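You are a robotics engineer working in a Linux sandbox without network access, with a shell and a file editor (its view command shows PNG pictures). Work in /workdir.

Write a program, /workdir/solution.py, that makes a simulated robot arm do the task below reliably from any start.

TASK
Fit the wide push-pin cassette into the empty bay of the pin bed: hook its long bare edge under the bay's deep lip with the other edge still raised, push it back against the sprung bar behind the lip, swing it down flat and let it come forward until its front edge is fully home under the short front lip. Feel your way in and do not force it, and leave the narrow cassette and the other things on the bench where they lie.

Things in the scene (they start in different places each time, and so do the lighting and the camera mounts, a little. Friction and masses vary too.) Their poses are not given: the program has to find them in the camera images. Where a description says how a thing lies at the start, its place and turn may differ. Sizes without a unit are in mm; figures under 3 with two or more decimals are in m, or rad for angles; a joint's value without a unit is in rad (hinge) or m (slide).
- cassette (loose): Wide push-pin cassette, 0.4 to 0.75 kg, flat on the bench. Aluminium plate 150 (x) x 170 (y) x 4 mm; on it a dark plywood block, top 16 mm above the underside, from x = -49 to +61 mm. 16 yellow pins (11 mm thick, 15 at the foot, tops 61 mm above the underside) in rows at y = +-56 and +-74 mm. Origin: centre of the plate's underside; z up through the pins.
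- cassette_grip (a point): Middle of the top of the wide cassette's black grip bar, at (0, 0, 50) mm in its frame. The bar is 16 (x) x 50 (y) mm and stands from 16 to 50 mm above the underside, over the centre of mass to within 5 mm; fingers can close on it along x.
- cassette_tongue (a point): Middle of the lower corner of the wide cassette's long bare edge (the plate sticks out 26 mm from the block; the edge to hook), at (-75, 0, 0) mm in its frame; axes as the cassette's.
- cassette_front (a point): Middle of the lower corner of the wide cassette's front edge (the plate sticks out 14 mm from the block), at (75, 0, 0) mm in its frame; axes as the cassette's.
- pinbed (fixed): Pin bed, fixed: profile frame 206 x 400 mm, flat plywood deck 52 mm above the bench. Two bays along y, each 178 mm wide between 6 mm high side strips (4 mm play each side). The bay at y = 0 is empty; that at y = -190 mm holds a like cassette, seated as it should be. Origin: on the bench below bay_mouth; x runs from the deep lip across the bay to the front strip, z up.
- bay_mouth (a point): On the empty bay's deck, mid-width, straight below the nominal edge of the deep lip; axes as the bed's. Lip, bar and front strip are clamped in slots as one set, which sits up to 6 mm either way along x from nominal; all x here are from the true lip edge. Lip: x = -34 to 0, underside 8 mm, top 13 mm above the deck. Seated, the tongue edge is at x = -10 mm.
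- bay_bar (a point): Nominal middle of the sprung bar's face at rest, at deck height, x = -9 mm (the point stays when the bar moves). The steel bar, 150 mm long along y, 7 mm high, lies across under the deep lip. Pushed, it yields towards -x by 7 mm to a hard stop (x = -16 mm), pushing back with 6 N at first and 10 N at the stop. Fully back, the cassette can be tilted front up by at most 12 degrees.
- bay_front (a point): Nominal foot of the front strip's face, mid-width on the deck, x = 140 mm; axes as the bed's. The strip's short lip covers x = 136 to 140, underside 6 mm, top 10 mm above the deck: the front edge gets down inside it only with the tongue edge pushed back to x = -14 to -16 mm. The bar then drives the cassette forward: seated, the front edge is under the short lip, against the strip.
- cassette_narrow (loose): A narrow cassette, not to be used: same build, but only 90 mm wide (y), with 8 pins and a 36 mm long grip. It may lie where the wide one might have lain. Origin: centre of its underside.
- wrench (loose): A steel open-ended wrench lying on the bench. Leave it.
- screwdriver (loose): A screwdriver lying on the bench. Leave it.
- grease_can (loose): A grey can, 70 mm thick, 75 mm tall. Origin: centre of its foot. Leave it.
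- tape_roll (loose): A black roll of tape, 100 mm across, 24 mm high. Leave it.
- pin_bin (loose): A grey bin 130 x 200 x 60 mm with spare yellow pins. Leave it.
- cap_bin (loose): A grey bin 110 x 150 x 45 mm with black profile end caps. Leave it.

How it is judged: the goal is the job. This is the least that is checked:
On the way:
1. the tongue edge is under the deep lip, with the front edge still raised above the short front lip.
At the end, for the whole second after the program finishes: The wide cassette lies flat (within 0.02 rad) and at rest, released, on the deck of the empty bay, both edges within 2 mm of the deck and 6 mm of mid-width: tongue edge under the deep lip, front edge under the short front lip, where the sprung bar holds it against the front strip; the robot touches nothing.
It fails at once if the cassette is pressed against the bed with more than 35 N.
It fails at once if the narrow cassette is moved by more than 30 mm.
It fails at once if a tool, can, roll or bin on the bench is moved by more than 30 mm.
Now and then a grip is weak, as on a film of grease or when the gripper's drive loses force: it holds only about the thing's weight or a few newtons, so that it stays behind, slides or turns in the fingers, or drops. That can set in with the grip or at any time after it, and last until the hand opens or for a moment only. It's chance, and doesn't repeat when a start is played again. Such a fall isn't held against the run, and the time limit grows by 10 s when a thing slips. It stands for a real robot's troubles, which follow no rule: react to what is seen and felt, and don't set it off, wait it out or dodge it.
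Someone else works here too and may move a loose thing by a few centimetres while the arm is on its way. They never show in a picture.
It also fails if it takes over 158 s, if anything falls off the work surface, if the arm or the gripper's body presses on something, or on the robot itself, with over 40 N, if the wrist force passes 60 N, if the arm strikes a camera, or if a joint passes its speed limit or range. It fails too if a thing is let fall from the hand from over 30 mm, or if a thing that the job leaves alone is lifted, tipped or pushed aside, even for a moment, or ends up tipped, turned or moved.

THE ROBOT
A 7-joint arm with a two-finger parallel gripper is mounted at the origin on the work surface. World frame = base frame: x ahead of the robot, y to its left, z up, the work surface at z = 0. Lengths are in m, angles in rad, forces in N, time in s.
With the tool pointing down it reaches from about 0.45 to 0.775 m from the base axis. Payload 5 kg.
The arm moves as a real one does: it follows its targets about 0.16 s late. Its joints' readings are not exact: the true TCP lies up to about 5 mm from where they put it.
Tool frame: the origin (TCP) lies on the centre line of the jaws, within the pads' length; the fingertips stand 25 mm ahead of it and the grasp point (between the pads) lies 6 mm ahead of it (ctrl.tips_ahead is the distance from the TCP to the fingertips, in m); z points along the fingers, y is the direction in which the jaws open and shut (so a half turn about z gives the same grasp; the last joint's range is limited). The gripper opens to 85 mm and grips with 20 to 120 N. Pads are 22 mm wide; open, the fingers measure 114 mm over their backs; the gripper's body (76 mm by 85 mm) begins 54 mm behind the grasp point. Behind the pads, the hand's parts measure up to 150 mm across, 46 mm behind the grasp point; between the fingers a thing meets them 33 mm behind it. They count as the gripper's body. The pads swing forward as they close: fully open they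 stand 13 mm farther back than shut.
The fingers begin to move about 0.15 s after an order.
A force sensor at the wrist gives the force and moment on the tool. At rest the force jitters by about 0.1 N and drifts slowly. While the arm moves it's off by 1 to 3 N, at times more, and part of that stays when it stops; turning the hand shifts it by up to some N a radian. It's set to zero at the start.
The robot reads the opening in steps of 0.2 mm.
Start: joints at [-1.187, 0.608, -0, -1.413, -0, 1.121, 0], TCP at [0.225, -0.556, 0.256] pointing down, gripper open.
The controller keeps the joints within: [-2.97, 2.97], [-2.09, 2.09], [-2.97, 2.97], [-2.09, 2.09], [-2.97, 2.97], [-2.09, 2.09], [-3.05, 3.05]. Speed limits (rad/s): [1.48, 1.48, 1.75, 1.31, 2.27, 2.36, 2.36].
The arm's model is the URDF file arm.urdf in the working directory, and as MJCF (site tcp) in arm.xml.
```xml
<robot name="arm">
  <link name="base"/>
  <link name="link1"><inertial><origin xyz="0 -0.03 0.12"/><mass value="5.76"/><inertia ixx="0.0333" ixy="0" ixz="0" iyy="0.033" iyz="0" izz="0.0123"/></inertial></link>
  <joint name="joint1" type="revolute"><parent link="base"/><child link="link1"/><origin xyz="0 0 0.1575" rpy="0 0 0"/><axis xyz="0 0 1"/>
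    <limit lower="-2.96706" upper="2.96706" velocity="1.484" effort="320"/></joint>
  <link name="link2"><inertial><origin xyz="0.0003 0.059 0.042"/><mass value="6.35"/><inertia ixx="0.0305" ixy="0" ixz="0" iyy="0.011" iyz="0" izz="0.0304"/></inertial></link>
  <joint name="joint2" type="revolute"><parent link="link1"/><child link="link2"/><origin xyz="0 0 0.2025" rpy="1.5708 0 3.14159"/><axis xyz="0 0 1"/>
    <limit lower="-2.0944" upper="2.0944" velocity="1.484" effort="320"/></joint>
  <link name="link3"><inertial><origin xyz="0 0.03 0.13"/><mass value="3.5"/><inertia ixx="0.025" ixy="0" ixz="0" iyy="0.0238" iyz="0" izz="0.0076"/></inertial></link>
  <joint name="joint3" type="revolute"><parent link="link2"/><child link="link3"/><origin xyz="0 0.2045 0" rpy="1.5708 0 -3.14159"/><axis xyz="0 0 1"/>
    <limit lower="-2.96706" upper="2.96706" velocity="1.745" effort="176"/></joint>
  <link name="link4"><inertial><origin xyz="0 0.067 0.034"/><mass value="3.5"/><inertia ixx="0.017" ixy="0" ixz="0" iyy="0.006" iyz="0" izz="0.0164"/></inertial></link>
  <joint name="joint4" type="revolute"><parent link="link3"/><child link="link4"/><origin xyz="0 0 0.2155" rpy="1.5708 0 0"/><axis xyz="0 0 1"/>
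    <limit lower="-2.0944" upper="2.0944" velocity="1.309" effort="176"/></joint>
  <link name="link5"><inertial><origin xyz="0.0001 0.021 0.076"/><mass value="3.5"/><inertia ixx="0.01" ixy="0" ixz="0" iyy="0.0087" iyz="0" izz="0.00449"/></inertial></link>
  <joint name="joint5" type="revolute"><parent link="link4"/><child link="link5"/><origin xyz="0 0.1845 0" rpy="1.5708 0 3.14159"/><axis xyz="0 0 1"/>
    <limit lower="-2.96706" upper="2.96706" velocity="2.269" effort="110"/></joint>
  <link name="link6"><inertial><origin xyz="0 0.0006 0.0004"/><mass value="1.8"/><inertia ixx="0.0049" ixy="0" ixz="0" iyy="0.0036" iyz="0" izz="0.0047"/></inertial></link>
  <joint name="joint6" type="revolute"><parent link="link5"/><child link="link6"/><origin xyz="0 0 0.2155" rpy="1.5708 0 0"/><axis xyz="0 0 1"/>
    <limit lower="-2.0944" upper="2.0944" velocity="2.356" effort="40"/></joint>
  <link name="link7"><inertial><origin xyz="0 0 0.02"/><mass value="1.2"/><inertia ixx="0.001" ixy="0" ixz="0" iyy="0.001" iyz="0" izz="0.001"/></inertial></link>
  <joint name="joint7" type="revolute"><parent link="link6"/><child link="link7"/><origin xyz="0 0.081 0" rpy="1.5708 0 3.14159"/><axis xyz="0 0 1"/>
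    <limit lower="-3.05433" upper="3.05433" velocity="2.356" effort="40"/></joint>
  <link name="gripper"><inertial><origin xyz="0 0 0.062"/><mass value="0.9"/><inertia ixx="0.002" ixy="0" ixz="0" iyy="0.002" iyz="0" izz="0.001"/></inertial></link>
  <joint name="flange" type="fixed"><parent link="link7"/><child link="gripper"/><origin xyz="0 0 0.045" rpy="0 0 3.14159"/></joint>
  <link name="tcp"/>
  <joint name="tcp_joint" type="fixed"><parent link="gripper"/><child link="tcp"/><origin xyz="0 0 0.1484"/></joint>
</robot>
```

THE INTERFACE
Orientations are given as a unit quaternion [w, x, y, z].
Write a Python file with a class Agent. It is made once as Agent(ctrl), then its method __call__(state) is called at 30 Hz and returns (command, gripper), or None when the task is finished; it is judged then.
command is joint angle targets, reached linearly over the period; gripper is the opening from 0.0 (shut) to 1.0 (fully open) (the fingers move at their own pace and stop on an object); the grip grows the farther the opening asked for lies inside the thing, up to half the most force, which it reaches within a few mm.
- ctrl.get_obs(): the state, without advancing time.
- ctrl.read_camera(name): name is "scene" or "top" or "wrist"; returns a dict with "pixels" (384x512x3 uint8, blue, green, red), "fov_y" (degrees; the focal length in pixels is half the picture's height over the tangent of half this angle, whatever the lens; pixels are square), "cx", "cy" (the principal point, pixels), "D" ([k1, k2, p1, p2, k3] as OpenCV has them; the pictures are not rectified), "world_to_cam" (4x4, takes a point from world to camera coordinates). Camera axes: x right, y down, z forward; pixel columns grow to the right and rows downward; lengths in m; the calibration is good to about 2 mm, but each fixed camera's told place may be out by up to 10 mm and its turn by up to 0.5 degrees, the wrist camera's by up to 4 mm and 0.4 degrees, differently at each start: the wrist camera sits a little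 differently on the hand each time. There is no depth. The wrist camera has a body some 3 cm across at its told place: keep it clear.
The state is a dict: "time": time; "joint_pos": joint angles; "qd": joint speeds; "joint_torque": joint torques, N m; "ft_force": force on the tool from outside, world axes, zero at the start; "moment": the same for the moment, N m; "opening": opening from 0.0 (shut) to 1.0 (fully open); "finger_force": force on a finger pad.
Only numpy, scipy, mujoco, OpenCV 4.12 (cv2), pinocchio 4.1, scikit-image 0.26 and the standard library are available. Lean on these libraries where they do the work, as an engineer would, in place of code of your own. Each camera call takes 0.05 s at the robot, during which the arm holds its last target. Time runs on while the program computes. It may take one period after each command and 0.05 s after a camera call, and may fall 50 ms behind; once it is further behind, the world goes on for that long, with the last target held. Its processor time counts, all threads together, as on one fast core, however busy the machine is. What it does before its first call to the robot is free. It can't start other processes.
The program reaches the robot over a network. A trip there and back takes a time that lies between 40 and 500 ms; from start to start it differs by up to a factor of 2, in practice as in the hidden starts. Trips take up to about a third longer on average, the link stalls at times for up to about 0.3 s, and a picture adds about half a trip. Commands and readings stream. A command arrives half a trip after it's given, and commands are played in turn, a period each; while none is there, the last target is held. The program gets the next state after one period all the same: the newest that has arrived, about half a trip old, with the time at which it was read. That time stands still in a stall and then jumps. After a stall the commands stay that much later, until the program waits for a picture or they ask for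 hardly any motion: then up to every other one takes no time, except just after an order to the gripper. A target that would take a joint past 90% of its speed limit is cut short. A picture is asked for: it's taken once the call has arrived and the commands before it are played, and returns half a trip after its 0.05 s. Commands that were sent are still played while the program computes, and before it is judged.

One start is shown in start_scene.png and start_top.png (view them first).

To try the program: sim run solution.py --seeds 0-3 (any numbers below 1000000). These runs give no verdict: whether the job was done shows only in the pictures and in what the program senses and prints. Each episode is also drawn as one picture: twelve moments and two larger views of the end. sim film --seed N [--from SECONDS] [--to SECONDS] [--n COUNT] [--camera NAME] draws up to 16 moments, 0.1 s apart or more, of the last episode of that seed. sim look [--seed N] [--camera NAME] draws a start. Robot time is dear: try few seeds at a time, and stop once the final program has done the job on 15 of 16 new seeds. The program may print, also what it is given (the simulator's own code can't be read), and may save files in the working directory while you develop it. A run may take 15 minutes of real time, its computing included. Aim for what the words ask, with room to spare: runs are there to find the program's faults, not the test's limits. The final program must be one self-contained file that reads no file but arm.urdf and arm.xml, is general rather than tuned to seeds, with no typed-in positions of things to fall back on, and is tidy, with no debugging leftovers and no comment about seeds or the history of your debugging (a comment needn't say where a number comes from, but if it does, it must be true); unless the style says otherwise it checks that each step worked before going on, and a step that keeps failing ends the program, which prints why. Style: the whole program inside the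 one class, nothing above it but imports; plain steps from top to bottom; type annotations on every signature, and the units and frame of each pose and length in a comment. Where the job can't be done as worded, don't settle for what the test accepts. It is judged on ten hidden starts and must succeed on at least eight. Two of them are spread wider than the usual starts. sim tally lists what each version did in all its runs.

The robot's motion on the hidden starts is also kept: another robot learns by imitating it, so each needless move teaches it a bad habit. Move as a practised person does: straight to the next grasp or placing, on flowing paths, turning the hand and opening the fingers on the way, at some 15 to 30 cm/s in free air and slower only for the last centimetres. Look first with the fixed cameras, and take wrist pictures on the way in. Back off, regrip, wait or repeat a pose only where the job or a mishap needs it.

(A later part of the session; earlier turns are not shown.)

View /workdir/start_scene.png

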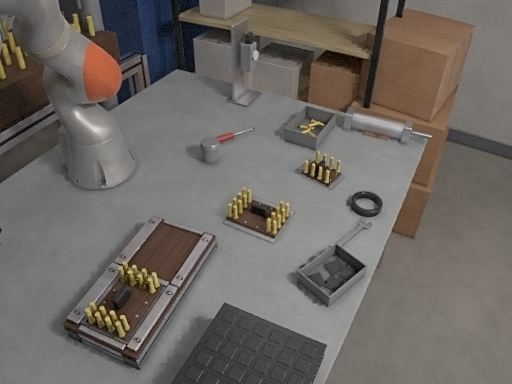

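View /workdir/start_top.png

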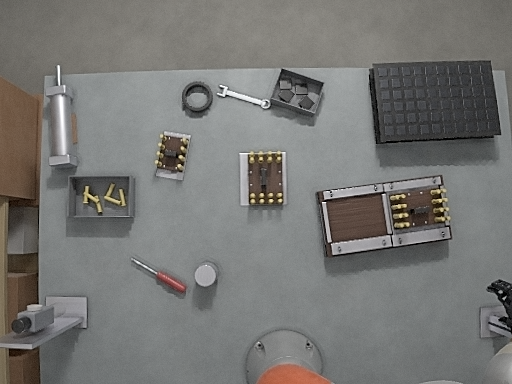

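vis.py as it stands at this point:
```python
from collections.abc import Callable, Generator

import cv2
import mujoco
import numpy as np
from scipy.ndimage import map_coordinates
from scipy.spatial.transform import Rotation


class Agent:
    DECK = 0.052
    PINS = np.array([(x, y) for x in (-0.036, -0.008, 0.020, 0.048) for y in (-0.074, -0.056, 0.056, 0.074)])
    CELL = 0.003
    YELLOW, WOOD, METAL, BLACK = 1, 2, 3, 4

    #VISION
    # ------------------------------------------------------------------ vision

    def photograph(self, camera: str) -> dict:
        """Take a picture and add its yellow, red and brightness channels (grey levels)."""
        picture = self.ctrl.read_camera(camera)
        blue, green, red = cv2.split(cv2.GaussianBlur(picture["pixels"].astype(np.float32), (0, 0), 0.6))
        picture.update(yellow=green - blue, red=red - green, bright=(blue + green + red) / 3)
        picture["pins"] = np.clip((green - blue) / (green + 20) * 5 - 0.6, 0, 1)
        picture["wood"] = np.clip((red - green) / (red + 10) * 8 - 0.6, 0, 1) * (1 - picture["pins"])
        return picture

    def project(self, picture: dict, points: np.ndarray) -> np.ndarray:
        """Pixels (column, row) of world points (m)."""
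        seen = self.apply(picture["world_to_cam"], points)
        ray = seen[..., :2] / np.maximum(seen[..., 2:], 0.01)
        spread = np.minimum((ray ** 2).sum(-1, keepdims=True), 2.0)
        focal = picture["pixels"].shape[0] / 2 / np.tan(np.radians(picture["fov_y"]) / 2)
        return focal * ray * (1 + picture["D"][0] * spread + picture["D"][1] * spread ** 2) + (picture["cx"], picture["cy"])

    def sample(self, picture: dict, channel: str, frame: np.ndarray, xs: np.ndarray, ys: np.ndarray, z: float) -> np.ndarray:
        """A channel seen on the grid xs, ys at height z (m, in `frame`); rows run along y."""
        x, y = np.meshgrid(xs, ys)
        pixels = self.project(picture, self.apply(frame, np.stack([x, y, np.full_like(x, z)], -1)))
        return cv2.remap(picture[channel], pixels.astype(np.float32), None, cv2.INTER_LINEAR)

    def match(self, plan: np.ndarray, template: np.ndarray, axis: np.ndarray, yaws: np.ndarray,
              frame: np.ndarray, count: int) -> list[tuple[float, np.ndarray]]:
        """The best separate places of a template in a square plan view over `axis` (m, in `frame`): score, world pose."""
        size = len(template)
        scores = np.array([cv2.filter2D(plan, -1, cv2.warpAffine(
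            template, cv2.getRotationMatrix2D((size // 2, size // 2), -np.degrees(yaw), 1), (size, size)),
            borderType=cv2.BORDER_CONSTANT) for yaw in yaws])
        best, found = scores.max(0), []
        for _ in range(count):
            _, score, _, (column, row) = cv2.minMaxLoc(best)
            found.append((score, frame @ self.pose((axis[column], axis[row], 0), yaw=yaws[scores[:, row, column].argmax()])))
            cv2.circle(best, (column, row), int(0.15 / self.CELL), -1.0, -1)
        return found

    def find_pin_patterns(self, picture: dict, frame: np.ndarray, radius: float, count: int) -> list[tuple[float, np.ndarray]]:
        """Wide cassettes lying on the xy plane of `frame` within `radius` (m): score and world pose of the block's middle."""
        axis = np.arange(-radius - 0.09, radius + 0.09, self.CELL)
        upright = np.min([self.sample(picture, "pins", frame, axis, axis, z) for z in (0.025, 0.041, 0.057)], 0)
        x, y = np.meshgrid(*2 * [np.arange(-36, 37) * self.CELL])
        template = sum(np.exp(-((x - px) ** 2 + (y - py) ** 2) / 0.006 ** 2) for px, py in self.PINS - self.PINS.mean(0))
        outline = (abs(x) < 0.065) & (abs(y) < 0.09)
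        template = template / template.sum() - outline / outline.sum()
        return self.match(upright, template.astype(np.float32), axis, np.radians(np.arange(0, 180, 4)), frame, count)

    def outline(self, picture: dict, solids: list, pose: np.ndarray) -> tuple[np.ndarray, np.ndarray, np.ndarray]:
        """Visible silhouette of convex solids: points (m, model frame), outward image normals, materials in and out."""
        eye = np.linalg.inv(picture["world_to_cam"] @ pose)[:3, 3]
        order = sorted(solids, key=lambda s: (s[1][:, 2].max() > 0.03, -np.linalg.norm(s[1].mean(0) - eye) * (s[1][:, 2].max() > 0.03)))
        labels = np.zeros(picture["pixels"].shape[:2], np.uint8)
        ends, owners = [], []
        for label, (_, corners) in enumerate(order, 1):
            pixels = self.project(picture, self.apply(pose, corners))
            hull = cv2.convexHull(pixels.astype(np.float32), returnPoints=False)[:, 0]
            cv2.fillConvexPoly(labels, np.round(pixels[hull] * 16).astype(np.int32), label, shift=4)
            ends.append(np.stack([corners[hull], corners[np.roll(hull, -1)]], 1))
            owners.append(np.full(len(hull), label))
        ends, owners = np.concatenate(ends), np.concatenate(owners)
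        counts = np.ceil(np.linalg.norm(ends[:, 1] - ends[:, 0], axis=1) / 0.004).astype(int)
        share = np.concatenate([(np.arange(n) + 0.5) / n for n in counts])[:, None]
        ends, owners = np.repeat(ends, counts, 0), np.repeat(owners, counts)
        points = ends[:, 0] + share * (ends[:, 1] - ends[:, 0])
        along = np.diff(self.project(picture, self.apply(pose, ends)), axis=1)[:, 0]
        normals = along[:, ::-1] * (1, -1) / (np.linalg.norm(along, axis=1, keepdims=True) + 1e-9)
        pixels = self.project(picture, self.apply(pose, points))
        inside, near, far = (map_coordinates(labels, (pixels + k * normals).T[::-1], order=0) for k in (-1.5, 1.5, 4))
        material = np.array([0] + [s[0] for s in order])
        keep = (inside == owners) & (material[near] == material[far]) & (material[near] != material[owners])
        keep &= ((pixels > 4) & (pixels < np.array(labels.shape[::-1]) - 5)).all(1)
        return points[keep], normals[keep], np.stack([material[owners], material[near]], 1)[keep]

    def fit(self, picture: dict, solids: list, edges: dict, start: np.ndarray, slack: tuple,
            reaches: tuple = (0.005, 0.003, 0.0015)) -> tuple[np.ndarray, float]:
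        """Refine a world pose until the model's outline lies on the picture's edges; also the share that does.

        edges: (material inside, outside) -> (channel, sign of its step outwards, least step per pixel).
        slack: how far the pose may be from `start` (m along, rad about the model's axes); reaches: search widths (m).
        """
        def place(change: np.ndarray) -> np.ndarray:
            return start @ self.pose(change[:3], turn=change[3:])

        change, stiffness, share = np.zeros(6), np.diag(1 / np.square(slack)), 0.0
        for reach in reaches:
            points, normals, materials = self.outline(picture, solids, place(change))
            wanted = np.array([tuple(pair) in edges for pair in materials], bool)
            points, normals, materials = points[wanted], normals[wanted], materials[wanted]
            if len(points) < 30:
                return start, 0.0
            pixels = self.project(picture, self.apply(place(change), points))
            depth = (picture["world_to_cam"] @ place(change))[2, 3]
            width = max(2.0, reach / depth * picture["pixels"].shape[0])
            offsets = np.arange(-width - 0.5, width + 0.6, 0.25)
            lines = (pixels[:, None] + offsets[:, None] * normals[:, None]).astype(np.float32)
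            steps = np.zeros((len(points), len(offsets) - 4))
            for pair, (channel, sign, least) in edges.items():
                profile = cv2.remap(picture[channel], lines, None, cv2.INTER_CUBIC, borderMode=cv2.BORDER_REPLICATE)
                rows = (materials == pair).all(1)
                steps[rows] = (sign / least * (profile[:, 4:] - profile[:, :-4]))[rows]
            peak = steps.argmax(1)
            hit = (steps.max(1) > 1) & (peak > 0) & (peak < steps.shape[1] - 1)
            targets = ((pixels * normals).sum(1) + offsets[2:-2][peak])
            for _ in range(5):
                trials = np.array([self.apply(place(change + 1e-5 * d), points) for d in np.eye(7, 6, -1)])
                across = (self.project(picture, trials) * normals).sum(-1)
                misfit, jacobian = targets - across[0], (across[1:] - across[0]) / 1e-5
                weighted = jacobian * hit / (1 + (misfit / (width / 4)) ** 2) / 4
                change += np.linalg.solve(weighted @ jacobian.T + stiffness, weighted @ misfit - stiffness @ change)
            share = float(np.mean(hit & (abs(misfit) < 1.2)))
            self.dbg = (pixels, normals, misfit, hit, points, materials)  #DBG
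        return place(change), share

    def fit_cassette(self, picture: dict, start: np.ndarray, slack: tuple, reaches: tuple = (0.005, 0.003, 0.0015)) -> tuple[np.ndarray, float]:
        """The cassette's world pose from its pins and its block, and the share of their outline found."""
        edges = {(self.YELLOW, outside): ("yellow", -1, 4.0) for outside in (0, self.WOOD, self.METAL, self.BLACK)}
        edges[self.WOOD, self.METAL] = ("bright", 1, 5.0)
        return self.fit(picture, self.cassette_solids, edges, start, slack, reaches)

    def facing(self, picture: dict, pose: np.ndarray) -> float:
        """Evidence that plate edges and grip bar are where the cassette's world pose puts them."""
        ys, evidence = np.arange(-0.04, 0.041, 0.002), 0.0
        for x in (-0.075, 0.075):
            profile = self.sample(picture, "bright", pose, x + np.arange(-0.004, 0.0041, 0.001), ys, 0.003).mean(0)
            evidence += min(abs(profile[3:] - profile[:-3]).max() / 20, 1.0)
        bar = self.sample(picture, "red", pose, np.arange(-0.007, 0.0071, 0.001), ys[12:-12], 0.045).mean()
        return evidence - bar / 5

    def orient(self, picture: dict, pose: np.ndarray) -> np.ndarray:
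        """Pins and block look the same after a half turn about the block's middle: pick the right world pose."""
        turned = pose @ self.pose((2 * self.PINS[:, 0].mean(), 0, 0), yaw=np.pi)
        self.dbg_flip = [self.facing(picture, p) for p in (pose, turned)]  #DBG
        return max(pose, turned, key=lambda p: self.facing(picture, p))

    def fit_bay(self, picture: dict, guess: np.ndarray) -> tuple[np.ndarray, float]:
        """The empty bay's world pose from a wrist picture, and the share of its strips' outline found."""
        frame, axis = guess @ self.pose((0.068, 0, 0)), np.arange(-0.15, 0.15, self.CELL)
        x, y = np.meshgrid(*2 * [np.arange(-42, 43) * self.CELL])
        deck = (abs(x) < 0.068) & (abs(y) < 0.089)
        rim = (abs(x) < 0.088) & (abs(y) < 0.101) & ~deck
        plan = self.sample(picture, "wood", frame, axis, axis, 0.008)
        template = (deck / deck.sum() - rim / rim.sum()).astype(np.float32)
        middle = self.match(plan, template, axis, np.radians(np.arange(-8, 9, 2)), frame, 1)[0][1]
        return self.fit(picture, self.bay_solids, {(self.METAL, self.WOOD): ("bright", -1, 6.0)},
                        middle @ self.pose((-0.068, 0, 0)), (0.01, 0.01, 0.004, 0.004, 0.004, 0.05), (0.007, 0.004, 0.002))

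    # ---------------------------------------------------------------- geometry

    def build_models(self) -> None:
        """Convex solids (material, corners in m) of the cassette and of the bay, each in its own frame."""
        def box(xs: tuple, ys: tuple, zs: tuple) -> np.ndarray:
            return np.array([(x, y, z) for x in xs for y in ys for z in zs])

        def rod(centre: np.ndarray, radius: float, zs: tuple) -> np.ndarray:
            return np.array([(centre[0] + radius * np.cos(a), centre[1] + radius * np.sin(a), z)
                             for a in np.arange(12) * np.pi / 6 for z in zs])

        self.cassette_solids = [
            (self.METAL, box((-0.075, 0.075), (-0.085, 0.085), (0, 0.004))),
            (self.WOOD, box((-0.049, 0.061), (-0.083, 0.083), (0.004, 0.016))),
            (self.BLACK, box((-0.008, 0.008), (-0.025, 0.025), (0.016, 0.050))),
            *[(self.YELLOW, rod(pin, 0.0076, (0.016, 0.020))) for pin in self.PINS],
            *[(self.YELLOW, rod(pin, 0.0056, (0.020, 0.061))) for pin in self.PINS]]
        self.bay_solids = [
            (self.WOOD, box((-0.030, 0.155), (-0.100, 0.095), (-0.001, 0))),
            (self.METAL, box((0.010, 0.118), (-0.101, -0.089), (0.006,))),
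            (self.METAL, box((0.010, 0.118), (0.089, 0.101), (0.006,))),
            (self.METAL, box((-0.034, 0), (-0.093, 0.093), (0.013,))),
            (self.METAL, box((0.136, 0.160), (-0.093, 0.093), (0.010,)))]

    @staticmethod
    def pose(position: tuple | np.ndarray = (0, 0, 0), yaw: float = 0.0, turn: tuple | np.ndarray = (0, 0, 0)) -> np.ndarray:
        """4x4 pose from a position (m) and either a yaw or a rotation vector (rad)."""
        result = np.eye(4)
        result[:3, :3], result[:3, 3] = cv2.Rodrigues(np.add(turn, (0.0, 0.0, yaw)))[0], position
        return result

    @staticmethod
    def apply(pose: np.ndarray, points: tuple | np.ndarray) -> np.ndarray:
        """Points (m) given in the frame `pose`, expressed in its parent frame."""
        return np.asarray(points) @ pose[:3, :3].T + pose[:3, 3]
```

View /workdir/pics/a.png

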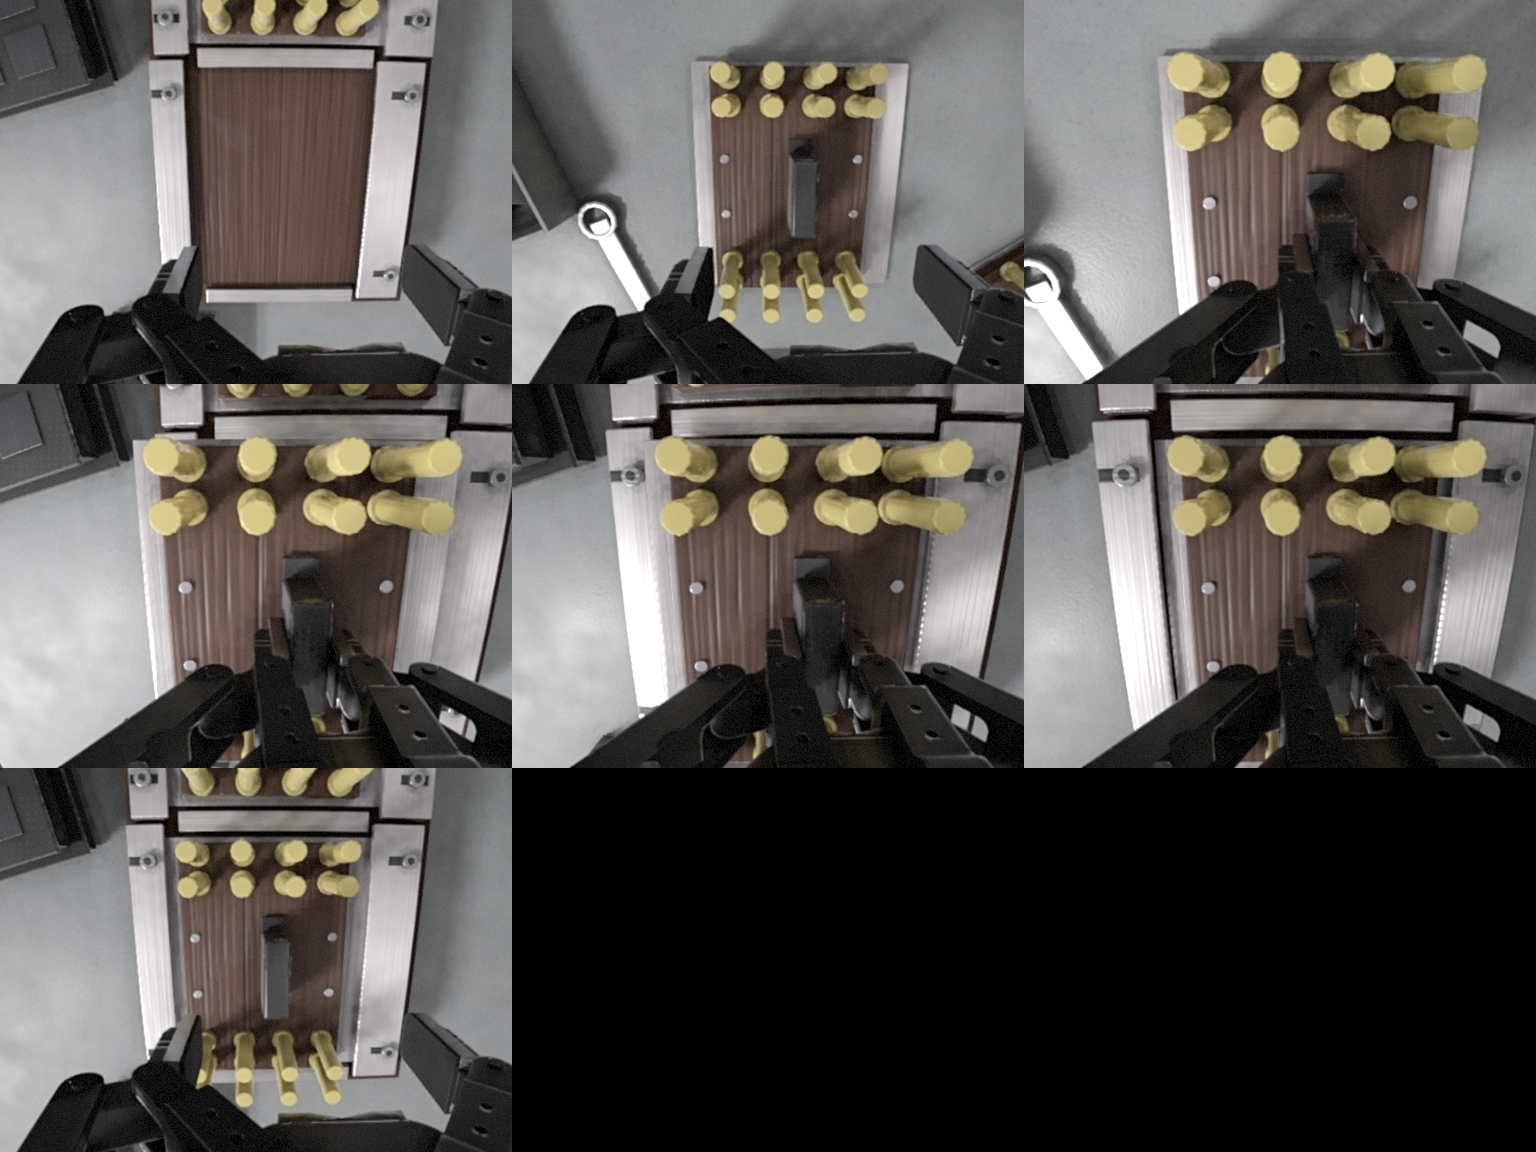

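```bash
cd /workdir; cat > head.txt <<'E'
from collections.abc import Generator
from typing import Any

import cv2
import mujoco
import numpy as np
from scipy.ndimage import map_coordinates
from scipy.spatial.transform import Rotation


class Agent:
    """Hooks the wide cassette into the empty bay of the pin bed.

    Units are m, rad, N and s. A pose is a 4x4 matrix, in the world frame unless it is said otherwise.
    Hand frame: the TCP's. Cassette frame: centre of the underside, x from tongue to front edge, z up.
    Bay frame: on the deck at mid-width below the true edge of the deep lip, x towards the front strip, z up.
    A stance is the cassette's place in the bay frame: (x of the tongue, z of the tongue, z of the front edge), m.
    Steps are generators that yield one hand pose per period and raise RuntimeError when their check fails.
    """

    PERIOD = 1 / 30  # s
    ATTEMPTS = 5
    DECK = 0.052  # m above the bench
    LENGTH = 0.150  # m from tongue to front edge
    SEATED = np.array([0.065, -0.190, 0.0])  # m, bay frame: origin of the cassette in the other bay
    PINS = np.array([(x, y) for x in (-0.036, -0.008, 0.020, 0.048)
                     for y in (-0.074, -0.056, 0.056, 0.074)])  # m, cassette frame
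    BLOCK = 0.006  # m, cassette frame: x of the middle of the block and of the pins
    GRASP = 0.047  # m, cassette frame: height of the TCP in the grip
    RAISE = 0.018  # m by which the front edge stands above the tongue while hooking (7 degrees)
    ENTRY = 0.005  # m, bay frame: x at which the tongue comes down on the deck
    TURN_LIMIT = 2.9  # rad, usable range of the last joint
    CELL = 0.003  # m, grid of the plan views
    TONGUE_X, TONGUE_Z, FRONT_Z = range(3)  # parts of a stance
    NOTHING, YELLOW, WOOD, METAL, BLACK = range(5)  # materials in the models

    def __init__(self, ctrl: Any) -> None:
        cv2.setNumThreads(1)
        self.ctrl = ctrl
        self.model = mujoco.MjModel.from_xml_path("arm.xml")
        self.data = mujoco.MjData(self.model)
        self.build_models()
        self.state = ctrl.get_obs()
        self.joints = np.array(self.state["joint_pos"])  # rad, last command
        self.hand = self.hand_before = self.forward(self.joints)  # commanded pose, now and a period ago
        self.gripper = 1.0
        self.holding = False
        self.side = 1  # the wrist camera is on the cassette's +y (1) or -y (-1) side
        self.bay = np.eye(4)  # pose of the bay
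        self.cassette = np.eye(4)  # pose at which the cassette was last known to lie
        self.held = np.eye(4)  # pose of the gripped cassette in the hand frame
        self.jaw_centre = 0.0  # m, hand frame: y at which the wrist camera sees a gripped bar
        self.stance = np.zeros(3)  # as commanded
        self.unloaded = np.zeros(3)  # N, bay frame: force reading without contact
        self.steps = self.run()

    def __call__(self, state: dict) -> tuple[np.ndarray, float] | None:
        self.state = state
        try:
            if self.holding and not 0.011 < self.gap() < 0.019:
                self.holding = False
                hand = self.steps.throw(RuntimeError("the grip bar is no longer between the pads"))
            else:
                hand = next(self.steps)
        except StopIteration:
            return None
        except RuntimeError as reason:
            print(f"Giving up: {reason}.")
            return None
        self.hand_before, self.hand = self.hand, hand
        self.joints = self.inverse(hand)
        return self.joints, self.gripper

    # ----------------------------------------------------------------- the job

    def run(self) -> Generator:
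        """The whole job. After a mishap, let go, look, and go on from wherever the cassette lies."""
        self.survey()
        yield from self.measure_bay()
        yield from self.look_at_cassette()
        for _ in range(self.ATTEMPTS):
            progress = self.progress()
            try:
                yield from self.grasp()
                if progress == "loose":
                    yield from self.carry()
                    yield from self.touch_deck()
                else:
                    yield from self.resume(progress)
                if progress != "flat":
                    yield from self.push_back()
                    yield from self.swing_down()
                yield from self.come_forward()
            except RuntimeError as mishap:
                print(f"{self.state['time']:.1f} s: {mishap}.")
                yield from self.set_down()
            yield from self.release()
            yield from self.look_at_cassette()
            if self.progress() == "seated":
                print("The cassette is seated.")
                return
        raise RuntimeError(f"the cassette is not seated after {self.ATTEMPTS} attempts")

    def survey(self) -> None:
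        """Find bay and cassette roughly in the top picture, and choose the grasp with the least wrist turning."""
        for _ in range(3):
            picture = self.photograph("top")
            patterns = [pose for score, pose in self.find_pins(picture, self.pose((0.45, 0, 0)), 0.65, 2) if score > 0.12]
            bays = [(*self.bay_beside(picture, pose), index) for index, pose in enumerate(patterns)]
            if len(bays) == 2 and max(wood for wood, _, _ in bays) > 0.4:
                break
        else:
            raise RuntimeError("the top camera does not show both the bed and the wide cassette")
        _, self.bay, seated = max(bays, key=lambda bay: bay[0])
        cassette, _ = self.fit_cassette(picture, patterns[1 - seated], (0.01, 0.01, 0.002, 0.003, 0.003, 0.1))
        self.cassette = self.orient(picture, cassette)

        def turning(side: int) -> float:
            at_bay, at_cassette = (self.wrist_turn(self.above(pose, 0, side)) for pose in (self.bay_middle(), self.cassette))
            beyond = max(abs(at_bay), abs(at_cassette)) > self.TURN_LIMIT - 0.15
            return abs(at_bay) + 2 * abs(at_cassette - at_bay) + 100 * beyond

        self.side = min((1, -1), key=turning)

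    def measure_bay(self) -> Generator:
        """Picture the bay in passing, the hand turned as for the insertion so that the camera's errors cancel."""
        for _ in range(3):
            yield from self.travel(self.above(self.bay_middle(), 0.145, self.side))
            bay, share = self.fit_bay(self.photograph("wrist"), self.bay)
            if share > 0.6:
                self.bay = bay
                return
            if share > 0.3:
                self.bay = self.level(bay)
        raise RuntimeError("the wrist camera cannot make out the empty bay")

    def look_at_cassette(self) -> Generator:
        """Measure the cassette from above the place where it should be; from higher up if it is not found there."""
        for height, radius in ((0.14, 0.06), (0.22, 0.13), (0.28, 0.20)):  # m above the cassette, m around it
            yield from self.travel(self.above(self.level(self.cassette), height, self.side), "up first")
            picture = self.photograph("wrist")
            found = self.locate(picture, self.cassette, radius)
            if found is not None:
                self.cassette = self.orient(picture, found)
                return
        raise RuntimeError("the wrist camera cannot find the wide cassette")

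    def progress(self) -> str:
        """How far the cassette, as last seen, is in the bay: loose, hooked, flat or seated."""
        inside = np.linalg.inv(self.bay) @ self.cassette
        tongue_x, tongue_z, front_z = self.stance_of(self.cassette)
        if abs(inside[1, 3]) > 0.007 or inside[0, 0] < 0.99 or not -0.020 < tongue_x < 0.001 or abs(tongue_z) > 0.005:
            return "loose"
        if front_z - tongue_z > 0.004:
            return "hooked"
        return "seated" if tongue_x > -0.012 else "flat"

    def grasp(self) -> Generator:
        """Come down around the grip bar and close on it."""
        if abs(self.wrist_turn(self.above(self.cassette, 0, self.side))) > self.TURN_LIMIT:
            self.side = -self.side
            if self.cassette[2, 3] < self.DECK / 2:
                yield from self.measure_bay()
            yield from self.look_at_cassette()
        goal = self.above(self.cassette, self.GRASP, self.side) @ self.pose((0, -self.jaw_centre, 0))
        self.held = np.linalg.inv(goal) @ self.cassette
        yield from self.travel(goal, "down last")
        self.gripper = 0.0
        for _ in range(round(2.5 / self.PERIOD)):
            yield self.hand
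            if self.state["finger_force"] > 30 and 0.012 < self.gap() < 0.018:
                self.holding = True
                return
        raise RuntimeError("the fingers did not close firmly on the grip bar")

    def carry(self) -> Generator:
        """Lift the cassette over the clutter, bring it above the bay front up, and see how it sits in the hand."""
        height = 0.040  # m, bay frame: z of the tongue
        if self.apply(np.linalg.inv(self.bay), self.cassette[:3, 3])[1] < 0.15:
            height += 0.035  # from here the way may lead over the other cassette's pins
        yield from self.travel(self.hand_at((self.ENTRY, height, height + self.RAISE)), "up first")
        yield from self.measure_grip()

    def measure_grip(self) -> Generator:
        """Measure the cassette's pose in the hand and check that the pads have enough of the bar."""
        yield from self.wait(0.15)
        picture = self.photograph("wrist", 0.68)
        self.state = self.ctrl.get_obs()
        hand = self.forward(self.state["joint_pos"])
        found = self.locate_in_hand(picture, hand @ self.held)
        if found is None:
            raise RuntimeError("the cassette is not seen where the hand should hold it")
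        held = np.linalg.inv(hand) @ found
        moved = np.linalg.inv(self.held) @ held
        self.held, self.unloaded = held, self.force()
        if moved[2, 3] < -0.012 or abs(moved[1, 3]) > 0.02 or moved[2, 2] < np.cos(0.1):
            raise RuntimeError("the cassette has slid or turned too far in the fingers")
        self.jaw_centre = self.apply(held, (0, 0, 0.04))[1]

    def touch_deck(self) -> Generator:
        """Lower the tongue in front of the deep lip until it is felt on the deck, and keep it just clear."""
        yield from self.shift((self.ENTRY, 0.002, 0.002 + self.RAISE))
        deck = yield from self.feel((0, -1, -1), self.TONGUE_Z, free=0.002, end=-0.005, lead=0.0009,
                                    level=self.unloaded[2] + 4)
        if deck is None or deck > 0.004:
            raise RuntimeError("the tongue did not meet the deck where it should")
        self.bay = self.bay @ self.pose((0, 0, deck + 0.0003))
        self.stance = np.array([self.ENTRY, 0.0007, 0.0007 + self.RAISE])

    def resume(self, progress: str) -> Generator:
        """Take up a cassette whose tongue is under the deep lip already; if it is not flat yet, raise its front again."""
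        yield from self.measure_grip()
        self.stance = self.stance_of(self.hand @ self.held)
        if progress == "hooked":
            tongue_z = self.stance[self.TONGUE_Z] + 0.0007
            yield from self.shift((self.stance[self.TONGUE_X], tongue_z, tongue_z + self.RAISE))

    def push_back(self) -> Generator:
        """Slide the tongue under the deep lip and press the sprung bar back until its stop is just felt."""
        early = yield from self.feel((-1, 0, 0), self.TONGUE_X, free=0.0, end=-0.012, lead=0.0035,
                                     level=self.unloaded[0] + 13)
        stop = yield from self.feel((-1, 0, 0), self.TONGUE_X, free=-0.0145, end=-0.021, lead=0.0024,
                                    level=self.unloaded[0] + 13)
        if early is not None or stop is None or stop > -0.0135:
            raise RuntimeError("the sprung bar's stop was not felt where it should be")
        self.stance[self.TONGUE_X] = stop - 0.0006

    def swing_down(self) -> Generator:
        """Swing the front edge down about the tongue, past the short lip, until it is felt on the deck."""
        caught = yield from self.feel((0, 0, -1), self.FRONT_Z, free=0.0105, end=0.0090, lead=0.0014,
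                                      level=self.force()[2] + 8)
        if caught is not None:
            raise RuntimeError("the front edge caught on the short lip")
        deck = yield from self.feel((0, 0, -1), self.FRONT_Z, free=0.0015, end=-0.005, lead=0.0007,
                                    level=self.force()[2] + 5)
        if deck is None or deck > 0.004:
            raise RuntimeError("the front edge did not meet the deck where it should")
        self.stance[self.FRONT_Z] = deck + 0.0007

    def come_forward(self) -> Generator:
        """Give way to the sprung bar until the front strip takes its push off the hand."""
        home = yield from self.feel((1, 0, 0), self.TONGUE_X, free=-0.012, end=-0.006, lead=0.0010,
                                    level=self.unloaded[0] + 1)
        if home is None:
            raise RuntimeError("the front strip was not felt")
        yield from self.shift((home, *self.stance[1:]), 0.1)

    def set_down(self) -> Generator:
        """After a mishap: stop, and lower the cassette onto what is below it if it is still in the hand."""
        self.cassette = self.forward(self.state["joint_pos"]) @ self.held
        step = self.hand[:3, 3] - self.hand_before[:3, 3]
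        for share in np.linspace(1, 0, 7):
            yield self.pose(share * step) @ self.hand
        if not self.holding or self.stance_of(self.cassette)[self.TONGUE_Z] < 0.004:
            return
        self.holding = False
        yield from self.wait(0.5)
        level, floor = self.force()[2] + 4, self.bay[2, 3] + self.GRASP  # N; m, lowest z of the TCP
        while self.force()[2] < level and self.gap() > 0.011 and self.hand[2, 3] > floor:
            ahead = self.forward(self.state["joint_pos"])[2, 3] - self.hand[2, 3]
            yield self.pose((0, 0, -0.3 * max(0.0015 - ahead, 0))) @ self.hand
        self.cassette = self.hand @ self.held

    def release(self) -> Generator:
        """Open the fingers, and note where the cassette should lie now."""
        if self.holding:
            self.cassette = self.hand @ self.held
        self.holding, self.gripper = False, 1.0
        yield from self.wait(0.3)

    # ------------------------------------------------------------------ motion

    def wait(self, duration: float) -> Generator:
        """Keep the hand where it is for a time (s)."""
        for _ in range(round(duration / self.PERIOD)):
            yield self.hand

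    def travel(self, goal: np.ndarray, order: str = "together") -> Generator:
        """Move the hand to a pose on an arc about the base; "up first" and "down last" round a corner for clearance."""
        start = self.hand
        (radius, bearing), (goal_radius, goal_bearing) = ((np.hypot(*p[:2, 3]), np.arctan2(p[1, 3], p[0, 3])) for p in (start, goal))
        wrist = self.wrist_turn(goal) - self.wrist_turn(start)
        yaw = goal_bearing - bearing - wrist
        lean = Rotation.from_matrix((self.pose(yaw=yaw) @ start)[:3, :3].T @ goal[:3, :3]).as_rotvec()
        distance, rise = np.hypot(goal_radius - radius, radius * (goal_bearing - bearing)), goal[2, 3] - start[2, 3]
        across_time = max(0.4, distance / 0.2, np.sqrt(distance / 0.2), abs(wrist) / 1.15, np.linalg.norm(lean) / 0.4)
        rise_time = max(0.4, np.sqrt(abs(rise) / 0.12))
        across_delay = rise_delay = 0.0
        if order == "up first" and rise > 0.02:
            across_delay = 0.6 * rise_time
        elif order == "down last":
            rise_delay = max(0.0, across_time - 0.6 * rise_time)
        else:
            across_time = rise_time = max(across_time, rise_time)
        for time in np.arange(0, max(across_delay + across_time, rise_delay + rise_time), self.PERIOD) + self.PERIOD:
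            across, up = self.ease((time - across_delay) / across_time), self.ease((time - rise_delay) / rise_time)
            hand = self.pose(yaw=across * yaw) @ start @ self.pose(turn=across * lean)
            reach, angle = radius + across * (goal_radius - radius), bearing + across * (goal_bearing - bearing)
            hand[:3, 3] = reach * np.cos(angle), reach * np.sin(angle), start[2, 3] + up * rise
            yield hand

    def shift(self, stance: tuple, duration: float = 0.0) -> Generator:
        """Bring the held cassette to a stance."""
        self.stance = np.array(stance)
        yield from self.travel(self.hand_at(self.stance))

    def feel(self, direction: tuple, part: int, free: float, end: float, lead: float, level: float) -> Generator:
        """Move the stance along `direction` until the force against the move passes `level` (N, bay frame reading).

        Returns the measured value (m) of the stance's `part` at that moment, or None once it has passed `end`.
        Beyond `free`, the command stays within `lead` (m) of the measured stance, which bounds the force
        however late the readings arrive.
        """
        sign, axis, step = direction[part], 0 if part == self.TONGUE_X else 2, 0.0
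        while True:
            reached = self.stance_of(self.forward(self.state["joint_pos"]) @ self.held)[part]
            if sign * (level - self.force()[axis]) > 0:
                return reached
            if sign * (reached - end) > 0:
                return None
            room = max(sign * reached, sign * free) + lead - sign * self.stance[part]
            step = np.clip(0.2 * room, 0, min(step + 0.0001, 0.025 * self.PERIOD))
            self.stance = self.stance + step * np.array(direction)
            yield self.hand_at(self.stance)

    def force(self) -> np.ndarray:
        """The wrist force reading (N, bay frame)."""
        return self.bay[:3, :3].T @ self.state["ft_force"]

    def gap(self) -> float:
        """The distance between the pads (m)."""
        return 0.085 * self.state["opening"]

    def forward(self, joints: np.ndarray) -> np.ndarray:
        """The hand's pose at these joint angles (rad)."""
        self.data.qpos[:] = joints
        mujoco.mj_kinematics(self.model, self.data)
        hand = np.eye(4)
        hand[:3, :3], hand[:3, 3] = self.data.site_xmat[0].reshape(3, 3), self.data.site_xpos[0]
        return hand

    def inverse(self, hand: np.ndarray) -> np.ndarray:
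        """Joint angles (rad) for a hand pose near the last one; the third joint stays put, keeping the elbow up."""
        joints, jacobian, used = self.joints.copy(), np.zeros((6, 7)), [0, 1, 3, 4, 5, 6]
        for _ in range(3):
            now = self.forward(joints)
            error = np.r_[hand[:3, 3] - now[:3, 3], Rotation.from_matrix(hand[:3, :3] @ now[:3, :3].T).as_rotvec()]
            mujoco.mj_comPos(self.model, self.data)
            mujoco.mj_jacSite(self.model, self.data, jacobian[:3], jacobian[3:], 0)
            moving = jacobian[:, used]
            joints[used] += np.linalg.solve(moving.T @ moving + 1e-5 * np.eye(6), moving.T @ error)
            joints = np.clip(joints, self.model.jnt_range[:, 0] + 0.02, self.model.jnt_range[:, 1] - 0.02)
        return joints

    # ------------------------------------------------------------------ vision

    def photograph(self, camera: str, clear: float = 1.0) -> dict:
        """Take a picture and add its colour channels; `clear` is the share of its rows, from the top, to be used."""
        picture = dict(self.ctrl.read_camera(camera))
        blue, green, red = cv2.split(cv2.GaussianBlur(picture["pixels"].astype(np.float32), (0, 0), 0.6))
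        pins = np.clip((green - blue) / (green + 20) * 5 - 0.6, 0, 1)
        wood = np.clip((red - green) / (red + 10) * 8 - 0.6, 0, 1) * (1 - pins)
        picture.update(yellow=green - blue, red=red - green, bright=(blue + green + red) / 3, pins=pins, wood=wood,
                       size=np.array([blue.shape[1], clear * blue.shape[0]]))
        return picture

    def locate(self, picture: dict, guess: np.ndarray, radius: float) -> np.ndarray | None:
        """The loose cassette's pose within `radius` (m) of a guess: at the guess's height, or leaning on something."""
        place = guess[:3, 3] * (1, 1, 0)
        expected = [guess, self.pose(place), self.pose(place + (0, 0, self.DECK + 0.005))]
        leaning = [self.pose(place + (0, 0, z), turn=(tilt * np.cos(a), tilt * np.sin(a), 0))  # m, rad
                   for tilt, z in ((0.18, 0.015), (0.18, 0.045), (0.18, 0.07), (0.38, 0.03), (0.38, 0.06), (0.6, 0.045))
                   for a in np.arange(8) * np.pi / 4]
        other = self.apply(self.bay, self.SEATED)
        for planes in (expected[:1], expected[1:], leaning):
            matches = [match for plane in planes for match in self.find_pins(picture, plane, radius, 2)
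                       if match[0] > 0.08 and np.linalg.norm(match[1][:2, 3] - other[:2]) > 0.08]
            for _, start in sorted(matches, key=lambda match: -match[0])[:4]:
                for _ in range(2):
                    start, share = self.fit_cassette(picture, start, (0.01, 0.01, 0.01, 0.05, 0.05, 0.1))
                    if share > 0.7 and np.linalg.norm(start[:2, 3] - other[:2]) > 0.08:
                        return start
        return None

    def locate_in_hand(self, picture: dict, guess: np.ndarray) -> np.ndarray | None:
        """The gripped cassette's pose; it may have slid down or along the pads, or turned between them."""
        slack, grip = (0.01, 0.01, 0.01, 0.05, 0.05, 0.1), self.pose((0, 0, 0.035))
        found, share = self.fit_cassette(picture, guess, slack)
        if share > 0.7:
            return found
        planes = [guess @ grip @ self.pose((0, 0, -drop), turn=(roll, 0, 0)) @ np.linalg.inv(grip)  # m, rad
                  for drop in (0, 0.008, 0.016) for roll in (-0.2, -0.1, 0, 0.1, 0.2)]
        matches = [self.find_pins(picture, plane, 0.03, 1, np.zeros(1))[0] for plane in planes]
        for _, start in sorted(matches, key=lambda match: -match[0])[:4]:
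            found, share = self.fit_cassette(picture, self.fit_cassette(picture, start, slack)[0], slack)
            if share > 0.7:
                return found
        return None

    def bay_beside(self, picture: dict, pattern: np.ndarray) -> tuple[float, np.ndarray]:
        """Take a pin pattern found at bench height for the seated cassette: share of bare deck beside it, and bay pose."""
        eye = np.linalg.inv(picture["world_to_cam"])[:3, 3]
        plane = self.pose(pattern[:3, 3] + (eye - pattern[:3, 3]) * self.DECK / eye[2])
        seated = self.find_pins(picture, plane, 0.02, 1)[0][1]
        bays = [pose @ self.pose(-self.SEATED) for pose in (seated, self.half_turn(seated))]
        xs, ys = np.linspace(0.02, 0.12, 20), np.linspace(-0.07, 0.07, 20)  # m, bay frame
        return max(((float(np.mean(self.sample(picture, "wood", bay, xs, ys, 0) > 0.3)), bay) for bay in bays), key=lambda b: b[0])

E
python - <<'E'
v=open('vis.py').read()
v=v[v.index('    def project('):]
old=v[v.index('    def match('):v.index('    def outline(')]
new='''    def match(self, plan: np.ndarray, template: np.ndarray, frame: np.ndarray, yaws: np.ndarray,
              count: int) -> list[tuple[float, np.ndarray]]:
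        """Score and pose of the best separate places of a template in a square plan view centred on `frame`."""
        size = len(template)
        turned = (cv2.getRotationMatrix2D((size // 2, size // 2), -np.degrees(yaw), 1) for yaw in yaws)
        scores = np.array([cv2.matchTemplate(plan, cv2.warpAffine(template, turn, (size, size)), cv2.TM_CCORR) for turn in turned])
        best, found = scores.max(0), []
        for _ in range(count):
            _, score, _, (column, row) = cv2.minMaxLoc(best)
            x, y = (np.array([column, row]) - len(best) // 2) * self.CELL
            found.append((score, frame @ self.pose((x, y, 0), yaw=yaws[scores[:, row, column].argmax()])))
            cv2.circle(best, (column, row), round(self.LENGTH / self.CELL), -1.0, -1)
        return found

    def grid(self, radius: float) -> np.ndarray:
        """Coordinates (m) of a plan view's cells out to a radius (m) on either side of its centre."""
        cells = round(radius / self.CELL)
        return np.arange(-cells, cells + 1) * self.CELL

    def find_pins(self, picture: dict, plane: np.ndarray, radius: float, count: int,
                  yaws: np.ndarray = np.radians(np.arange(-88, 90, 4))) -> list[tuple[float, np.ndarray]]:
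        """Score and pose, up to a half turn, of wide cassettes on the xy plane of a pose, within `radius` (m) of it."""
        axis = self.grid(radius + 0.105)
        upright = np.min([self.sample(picture, "pins", plane, axis, axis, z) for z in (0.025, 0.041, 0.057)], 0)
        x, y = np.meshgrid(self.grid(0.105), self.grid(0.105))
        pins = sum(np.exp(-((x + self.BLOCK - px) ** 2 + (y - py) ** 2) / 0.006 ** 2) for px, py in self.PINS)
        block = (abs(x) < 0.06) & (abs(y) < 0.085)
        template = (pins / pins.sum() - block / block.sum()).astype(np.float32)
        return [(score, pose @ self.pose((-self.BLOCK, 0, 0))) for score, pose in self.match(upright, template, plane, yaws, count)]

'''
v=v.replace(old,new)
v=v.replace("(pixels < np.array(labels.shape[::-1]) - 5)",'(pixels < picture["size"] - 5)')
v=v.replace('''        turned = pose @ self.pose((2 * self.PINS[:, 0].mean(), 0, 0), yaw=np.pi)\n''','''        turned = self.half_turn(pose)\n''')
v=v.replace("frame, axis = guess @ self.pose((0.068, 0, 0)), np.arange(-0.15, 0.15, self.CELL)","frame, axis = guess @ self.pose((0.068, 0, 0)), self.grid(0.16)")
v=v.replace("np.meshgrid(*2 * [np.arange(-42, 43) * self.CELL])","np.meshgrid(self.grid(0.12), self.grid(0.12))")
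v=v.replace("self.match(plan, template, axis, np.radians(np.arange(-8, 9, 2)), frame, 1)","self.match(plan, template, frame, np.radians(np.arange(-8, 9, 2)), 1)")
v=v.replace('''    @staticmethod
    def pose(''','''    def above(self, pose: np.ndarray, height: float, side: int) -> np.ndarray:
        """The hand pointing down the z axis of a pose from a height (m), jaws along its x, camera on its `side`."""
        return pose @ self.pose((0, 0, height), yaw=side * np.pi / 2) @ self.pose(turn=(np.pi, 0, 0))

    def bay_middle(self) -> np.ndarray:
        """The pose that the cassette has when it is seated."""
        return self.bay @ self.pose((self.SEATED[0], 0, 0))

    def hand_at(self, stance: tuple | np.ndarray) -> np.ndarray:
        """The hand pose that gives the held cassette a stance."""
        tongue_x, tongue_z, front_z = stance
        tongue = self.pose((tongue_x, 0, tongue_z), turn=(0, -np.arcsin((front_z - tongue_z) / self.LENGTH), 0))
        return self.bay @ tongue @ self.pose((self.LENGTH / 2, 0, 0)) @ np.linalg.inv(self.held)

    def stance_of(self, cassette: np.ndarray) -> np.ndarray:
        """The stance of a cassette at this pose."""
        tongue, front = self.apply(np.linalg.inv(self.bay) @ cassette, [(-self.LENGTH / 2, 0, 0), (self.LENGTH / 2, 0, 0)])
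        return np.array([tongue[0], tongue[2], front[2]])

    def half_turn(self, cassette: np.ndarray) -> np.ndarray:
        """The other cassette pose that puts pins and block in the same places."""
        return cassette @ self.pose((2 * self.BLOCK, 0, 0), yaw=np.pi)

    def level(self, pose: np.ndarray) -> np.ndarray:
        """A pose without its tilt."""
        return self.pose(pose[:3, 3], yaw=np.arctan2(pose[1, 0], pose[0, 0]))

    @staticmethod
    def wrist_turn(hand: np.ndarray) -> float:
        """The last joint's angle (rad) for a hand pose that points about straight down."""
        return float(np.angle(complex(*hand[:2, 3]) / complex(*hand[:2, 0])))

    @staticmethod
    def ease(share: float) -> float:
        """The share of a move that is done after this share of its time."""
        return (1 - np.cos(np.pi * np.clip(share, 0, 1))) / 2

    @staticmethod
    def pose(''')
open('solution.py','w').write(open('head.txt').read()+v)
E
cat > devtail.txt <<'E'

Base=Agent
class Agent(Base):
    def __init__(s,c):
        s.log=[];s.pics=[];s.tag='';s.ev=[]
        super().__init__(c)
        for n in 'measure_bay look_at_cassette grasp carry measure_grip touch_deck resume push_back swing_down come_forward set_down release'.split(): s.wrap(n)
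    def sh(s,T): return str(np.r_[T[:3,3]*1000,Rotation.from_matrix(T[:3,:3]).as_euler('xyz',degrees=True)].round(2).tolist())
    def wrap(s,n):
        f=getattr(s,n)
        def g(*a):
            s.tag=n;b=s.cassette;h=s.held
            yield from f(*a)
            t='%.1f'%s.state['time']
            if n=='measure_bay': print(t,'bay',s.sh(s.bay),'side',s.side)
            if n=='look_at_cassette': print(t,'cas',s.sh(s.cassette),'moved',(1000*(s.cassette-b)[:3,3]).round(1),s.progress(),(s.stance_of(s.cassette)*1000).round(1),round((np.linalg.inv(s.bay)@s.cassette)[1,3]*1000,1),np.round(s.dbg_flip,1) if hasattr(s,'dbg_flip') else '')
            if n=='measure_grip': print(t,'held change',s.sh(np.linalg.inv(h)@s.held))
        setattr(s,n,g)
    def feel(s,*a,**k):
        r=yield from super().feel(*a,**k)
        if r is not None: print('%.1f'%s.state['time'],s.tag,'felt %.2f'%(r*1000),(s.force()-s.unloaded).round(1))
        return r
    def fit(s,*a,**k):
        r=super().fit(*a,**k); s.ev.append(round(r[1],2)); return r
    def photograph(s,*a):
        p=super().photograph(*a); s.pics.append(({k:p[k] for k in ('pixels','fov_y','cx','cy','D','world_to_cam')},s.tag,a,s.bay,s.cassette,s.held,s.hand)); return p
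    def __call__(s,st):
        r=super().__call__(st)
        s.log.append((s.tag,st,s.hand,s.forward(st['joint_pos']),s.bay,s.held,s.unloaded,s.gripper))
        if r is None or len(s.log)%150==0:
            import pickle,zlib
            name='data/run_%08x.pkl'%zlib.crc32(s.pics[0][0]['world_to_cam'].tobytes())
            pickle.dump((s.pics,s.log),open(name,'wb'))
        if r is None:
            pk={}
            for l in s.log:
                if l[0] in('touch_deck','push_back','swing_down','come_forward','set_down','resume'): pk[l[0]]=max(pk.get(l[0],0),round(float(np.linalg.norm(l[4][:3,:3].T@l[1]['ft_force']-l[6])),1))
            print(name,'shares',s.ev,pk)
        return r
E
cat > go.sh <<'E'
cat solution.py devtail.txt $2 > dev.py; sim run dev.py --seeds $1 | grep -v 'drawn' | sed 's/(forces smoothed.*limit)//'
E
sh go.sh 0-3
```

```text
seed 0: ran (29.82 s, 0.21 s of it while the program computed)
  peaks : {'wrist_N': 17.71, 'joint_speed': 0.37}
  printed:
    3.2 bay [526.25, -194.63, 51.48, 0.03, 0.0, -11.53] side -1
    5.7 cas [560.68, 147.49, 0.17, -0.09, 0.04, -32.5] moved [-1.9 -6.   0.2] loose [-104.7  -51.4  -51.5] 342.1 [ 1.6 -1.1]
    11.4 held change [-1.39, 2.63, 0.11, -0.02, -0.24, 0.0]
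    13.4 touch_deck felt 0.40 [0.6 0.8 4.8]
    18.1 push_back felt -16.65 [13.  -0.2  0.8]
    24.3 swing_down felt 0.30 [8.2 1.2 7.6]
    25.9 come_forward felt -10.62 [0.3 0.3 5.3]
    27.5 cas [589.03, -209.97, 52.73, 0.06, 0.19, -11.51] moved [-0.3 -2.5 -0.3] seated [-10.4   0.8   0.3] -2.5 [ 0.6 -1.2]
    The cassette is seated.
    data/run_89c0618d.pkl shares [0.27, 0.89, 0.89, 0.87, 0.9] {'touch_deck': 3.6, 'push_back': 11.7, 'swing_down': 17.5, 'come_forward': 12.5}
seed 1: ran (33.76 s, 0.24 s of it while the program computed)
  peaks : {'wrist_N': 16.94, 'joint_speed': 0.73}
  printed:
    3.8 bay [411.95, -108.51, 51.59, 0.07, -0.03, 9.89] side 1
    6.6 cas [480.31, 374.12, 0.22, -0.21, 0.13, -75.0] moved [  5.5 -15.9   0.3] loose [143.5 -51.9 -52.1] 463.7 [ 1.3 -2. ]
    13.0 held change [-2.24, 1.26, -0.12, -0.14, 0.23, -0.13]
    15.0 touch_deck felt 0.42 [0.6 0.9 4.2]
    19.2 push_back felt -15.36 [13.1  0.6  5.5]
    28.2 swing_down felt -0.74 [ 7.9 -0.5 10.7]
    30.1 come_forward felt -9.44 [ 0.7 -2.5  5. ]
    31.7 cas [476.21, -99.04, 52.13, -0.29, 0.17, 9.88] moved [-0.3 -1.8 -0.5] seated [-10.1   0.1  -0.5] -1.7 [ 0.4 -1.4]
    The cassette is seated.
    data/run_ef25604c.pkl shares [0.75, 0.95, 0.94, 0.86, 0.89] {'touch_deck': 3.4, 'push_back': 14.0, 'swing_down': 18.4, 'come_forward': 14.9}
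seed 2: ran (33.22 s, 0.23 s of it while the program computed)
  peaks : {'wrist_N': 18.21, 'joint_speed': 0.75}; upsets: ['cassette was moved 19 mm at 6.2 s']
  printed:
    2.5 bay [351.66, -351.38, 50.07, -0.03, 0.03, -10.05] side 1
    6.8 cas [398.39, 343.75, -0.91, -0.22, -0.26, -75.06] moved [-16.6   9.3  -0.9] loose [-107.   -51.   -50.4] 692.6 [ 1.5 -2.7]
    14.3 held change [1.4, 1.69, -0.56, 0.17, 0.17, -0.24]
    16.1 touch_deck felt 0.81 [0.  0.3 4.4]
    20.3 push_back felt -15.52 [13.3  0.9  1.7]
    27.6 swing_down felt -1.17 [7.  0.4 7.1]
    29.4 come_forward felt -9.80 [ 0.6 -0.9  3.4]
    31.0 cas [415.06, -364.15, 51.91, -0.12, 0.36, -10.06] moved [-0.8 -1.4  0.6] seated [-10.3   1.2   0.3] -1.5 [ 0.6 -2.5]
    The cassette is seated.
    data/run_236b494e.pkl shares [1.0, 0.95, 0.89, 0.87, 0.83] {'touch_deck': 3.3, 'push_back': 13.1, 'swing_down': 18.3, 'come_forward': 12.5}
seed 3: ran (34.48 s, 0.18 s of it while the program computed)
  peaks : {'wrist_N': 18.59, 'joint_speed': 0.41}; upsets: ['cassette was moved 25 mm at 5.3 s']
  printed:
    3.3 bay [488.43, -190.42, 52.4, 0.04, -0.0, 1.36] side -1
    5.7 cas [474.47, 113.21, 1.23, 0.36, -0.03, 84.86] moved [-16.   25.3   1.4] loose [-15.2 -51.4 -51.4] 303.8 [ 1.6 -2.5]
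    11.8 held change [-0.65, 3.62, -0.34, -0.01, 0.45, 1.05]
    13.9 touch_deck felt 0.90 [ 0.2 -0.1  4.5]
    19.6 push_back felt -16.68 [13.4  4.9  2.5]
    29.1 swing_down felt -1.34 [8.5 5.  7.9]
    30.4 come_forward felt -11.50 [0.4 2.4 4.5]
    32.0 cas [552.5, -191.94, 52.61, 0.09, 0.68, 1.29] moved [ 0.6 -3.  -1. ] seated [-11.   -0.1  -1.9] -3.0 [ 0.8 -1.7]
    The cassette is seated.
    data/run_9f7e723d.pkl shares [0.95, 0.91, 0.74, 0.8, 0.79] {'touch_deck': 3.9, 'push_back': 13.9, 'swing_down': 19.0, 'come_forward': 14.0}
4 run
```

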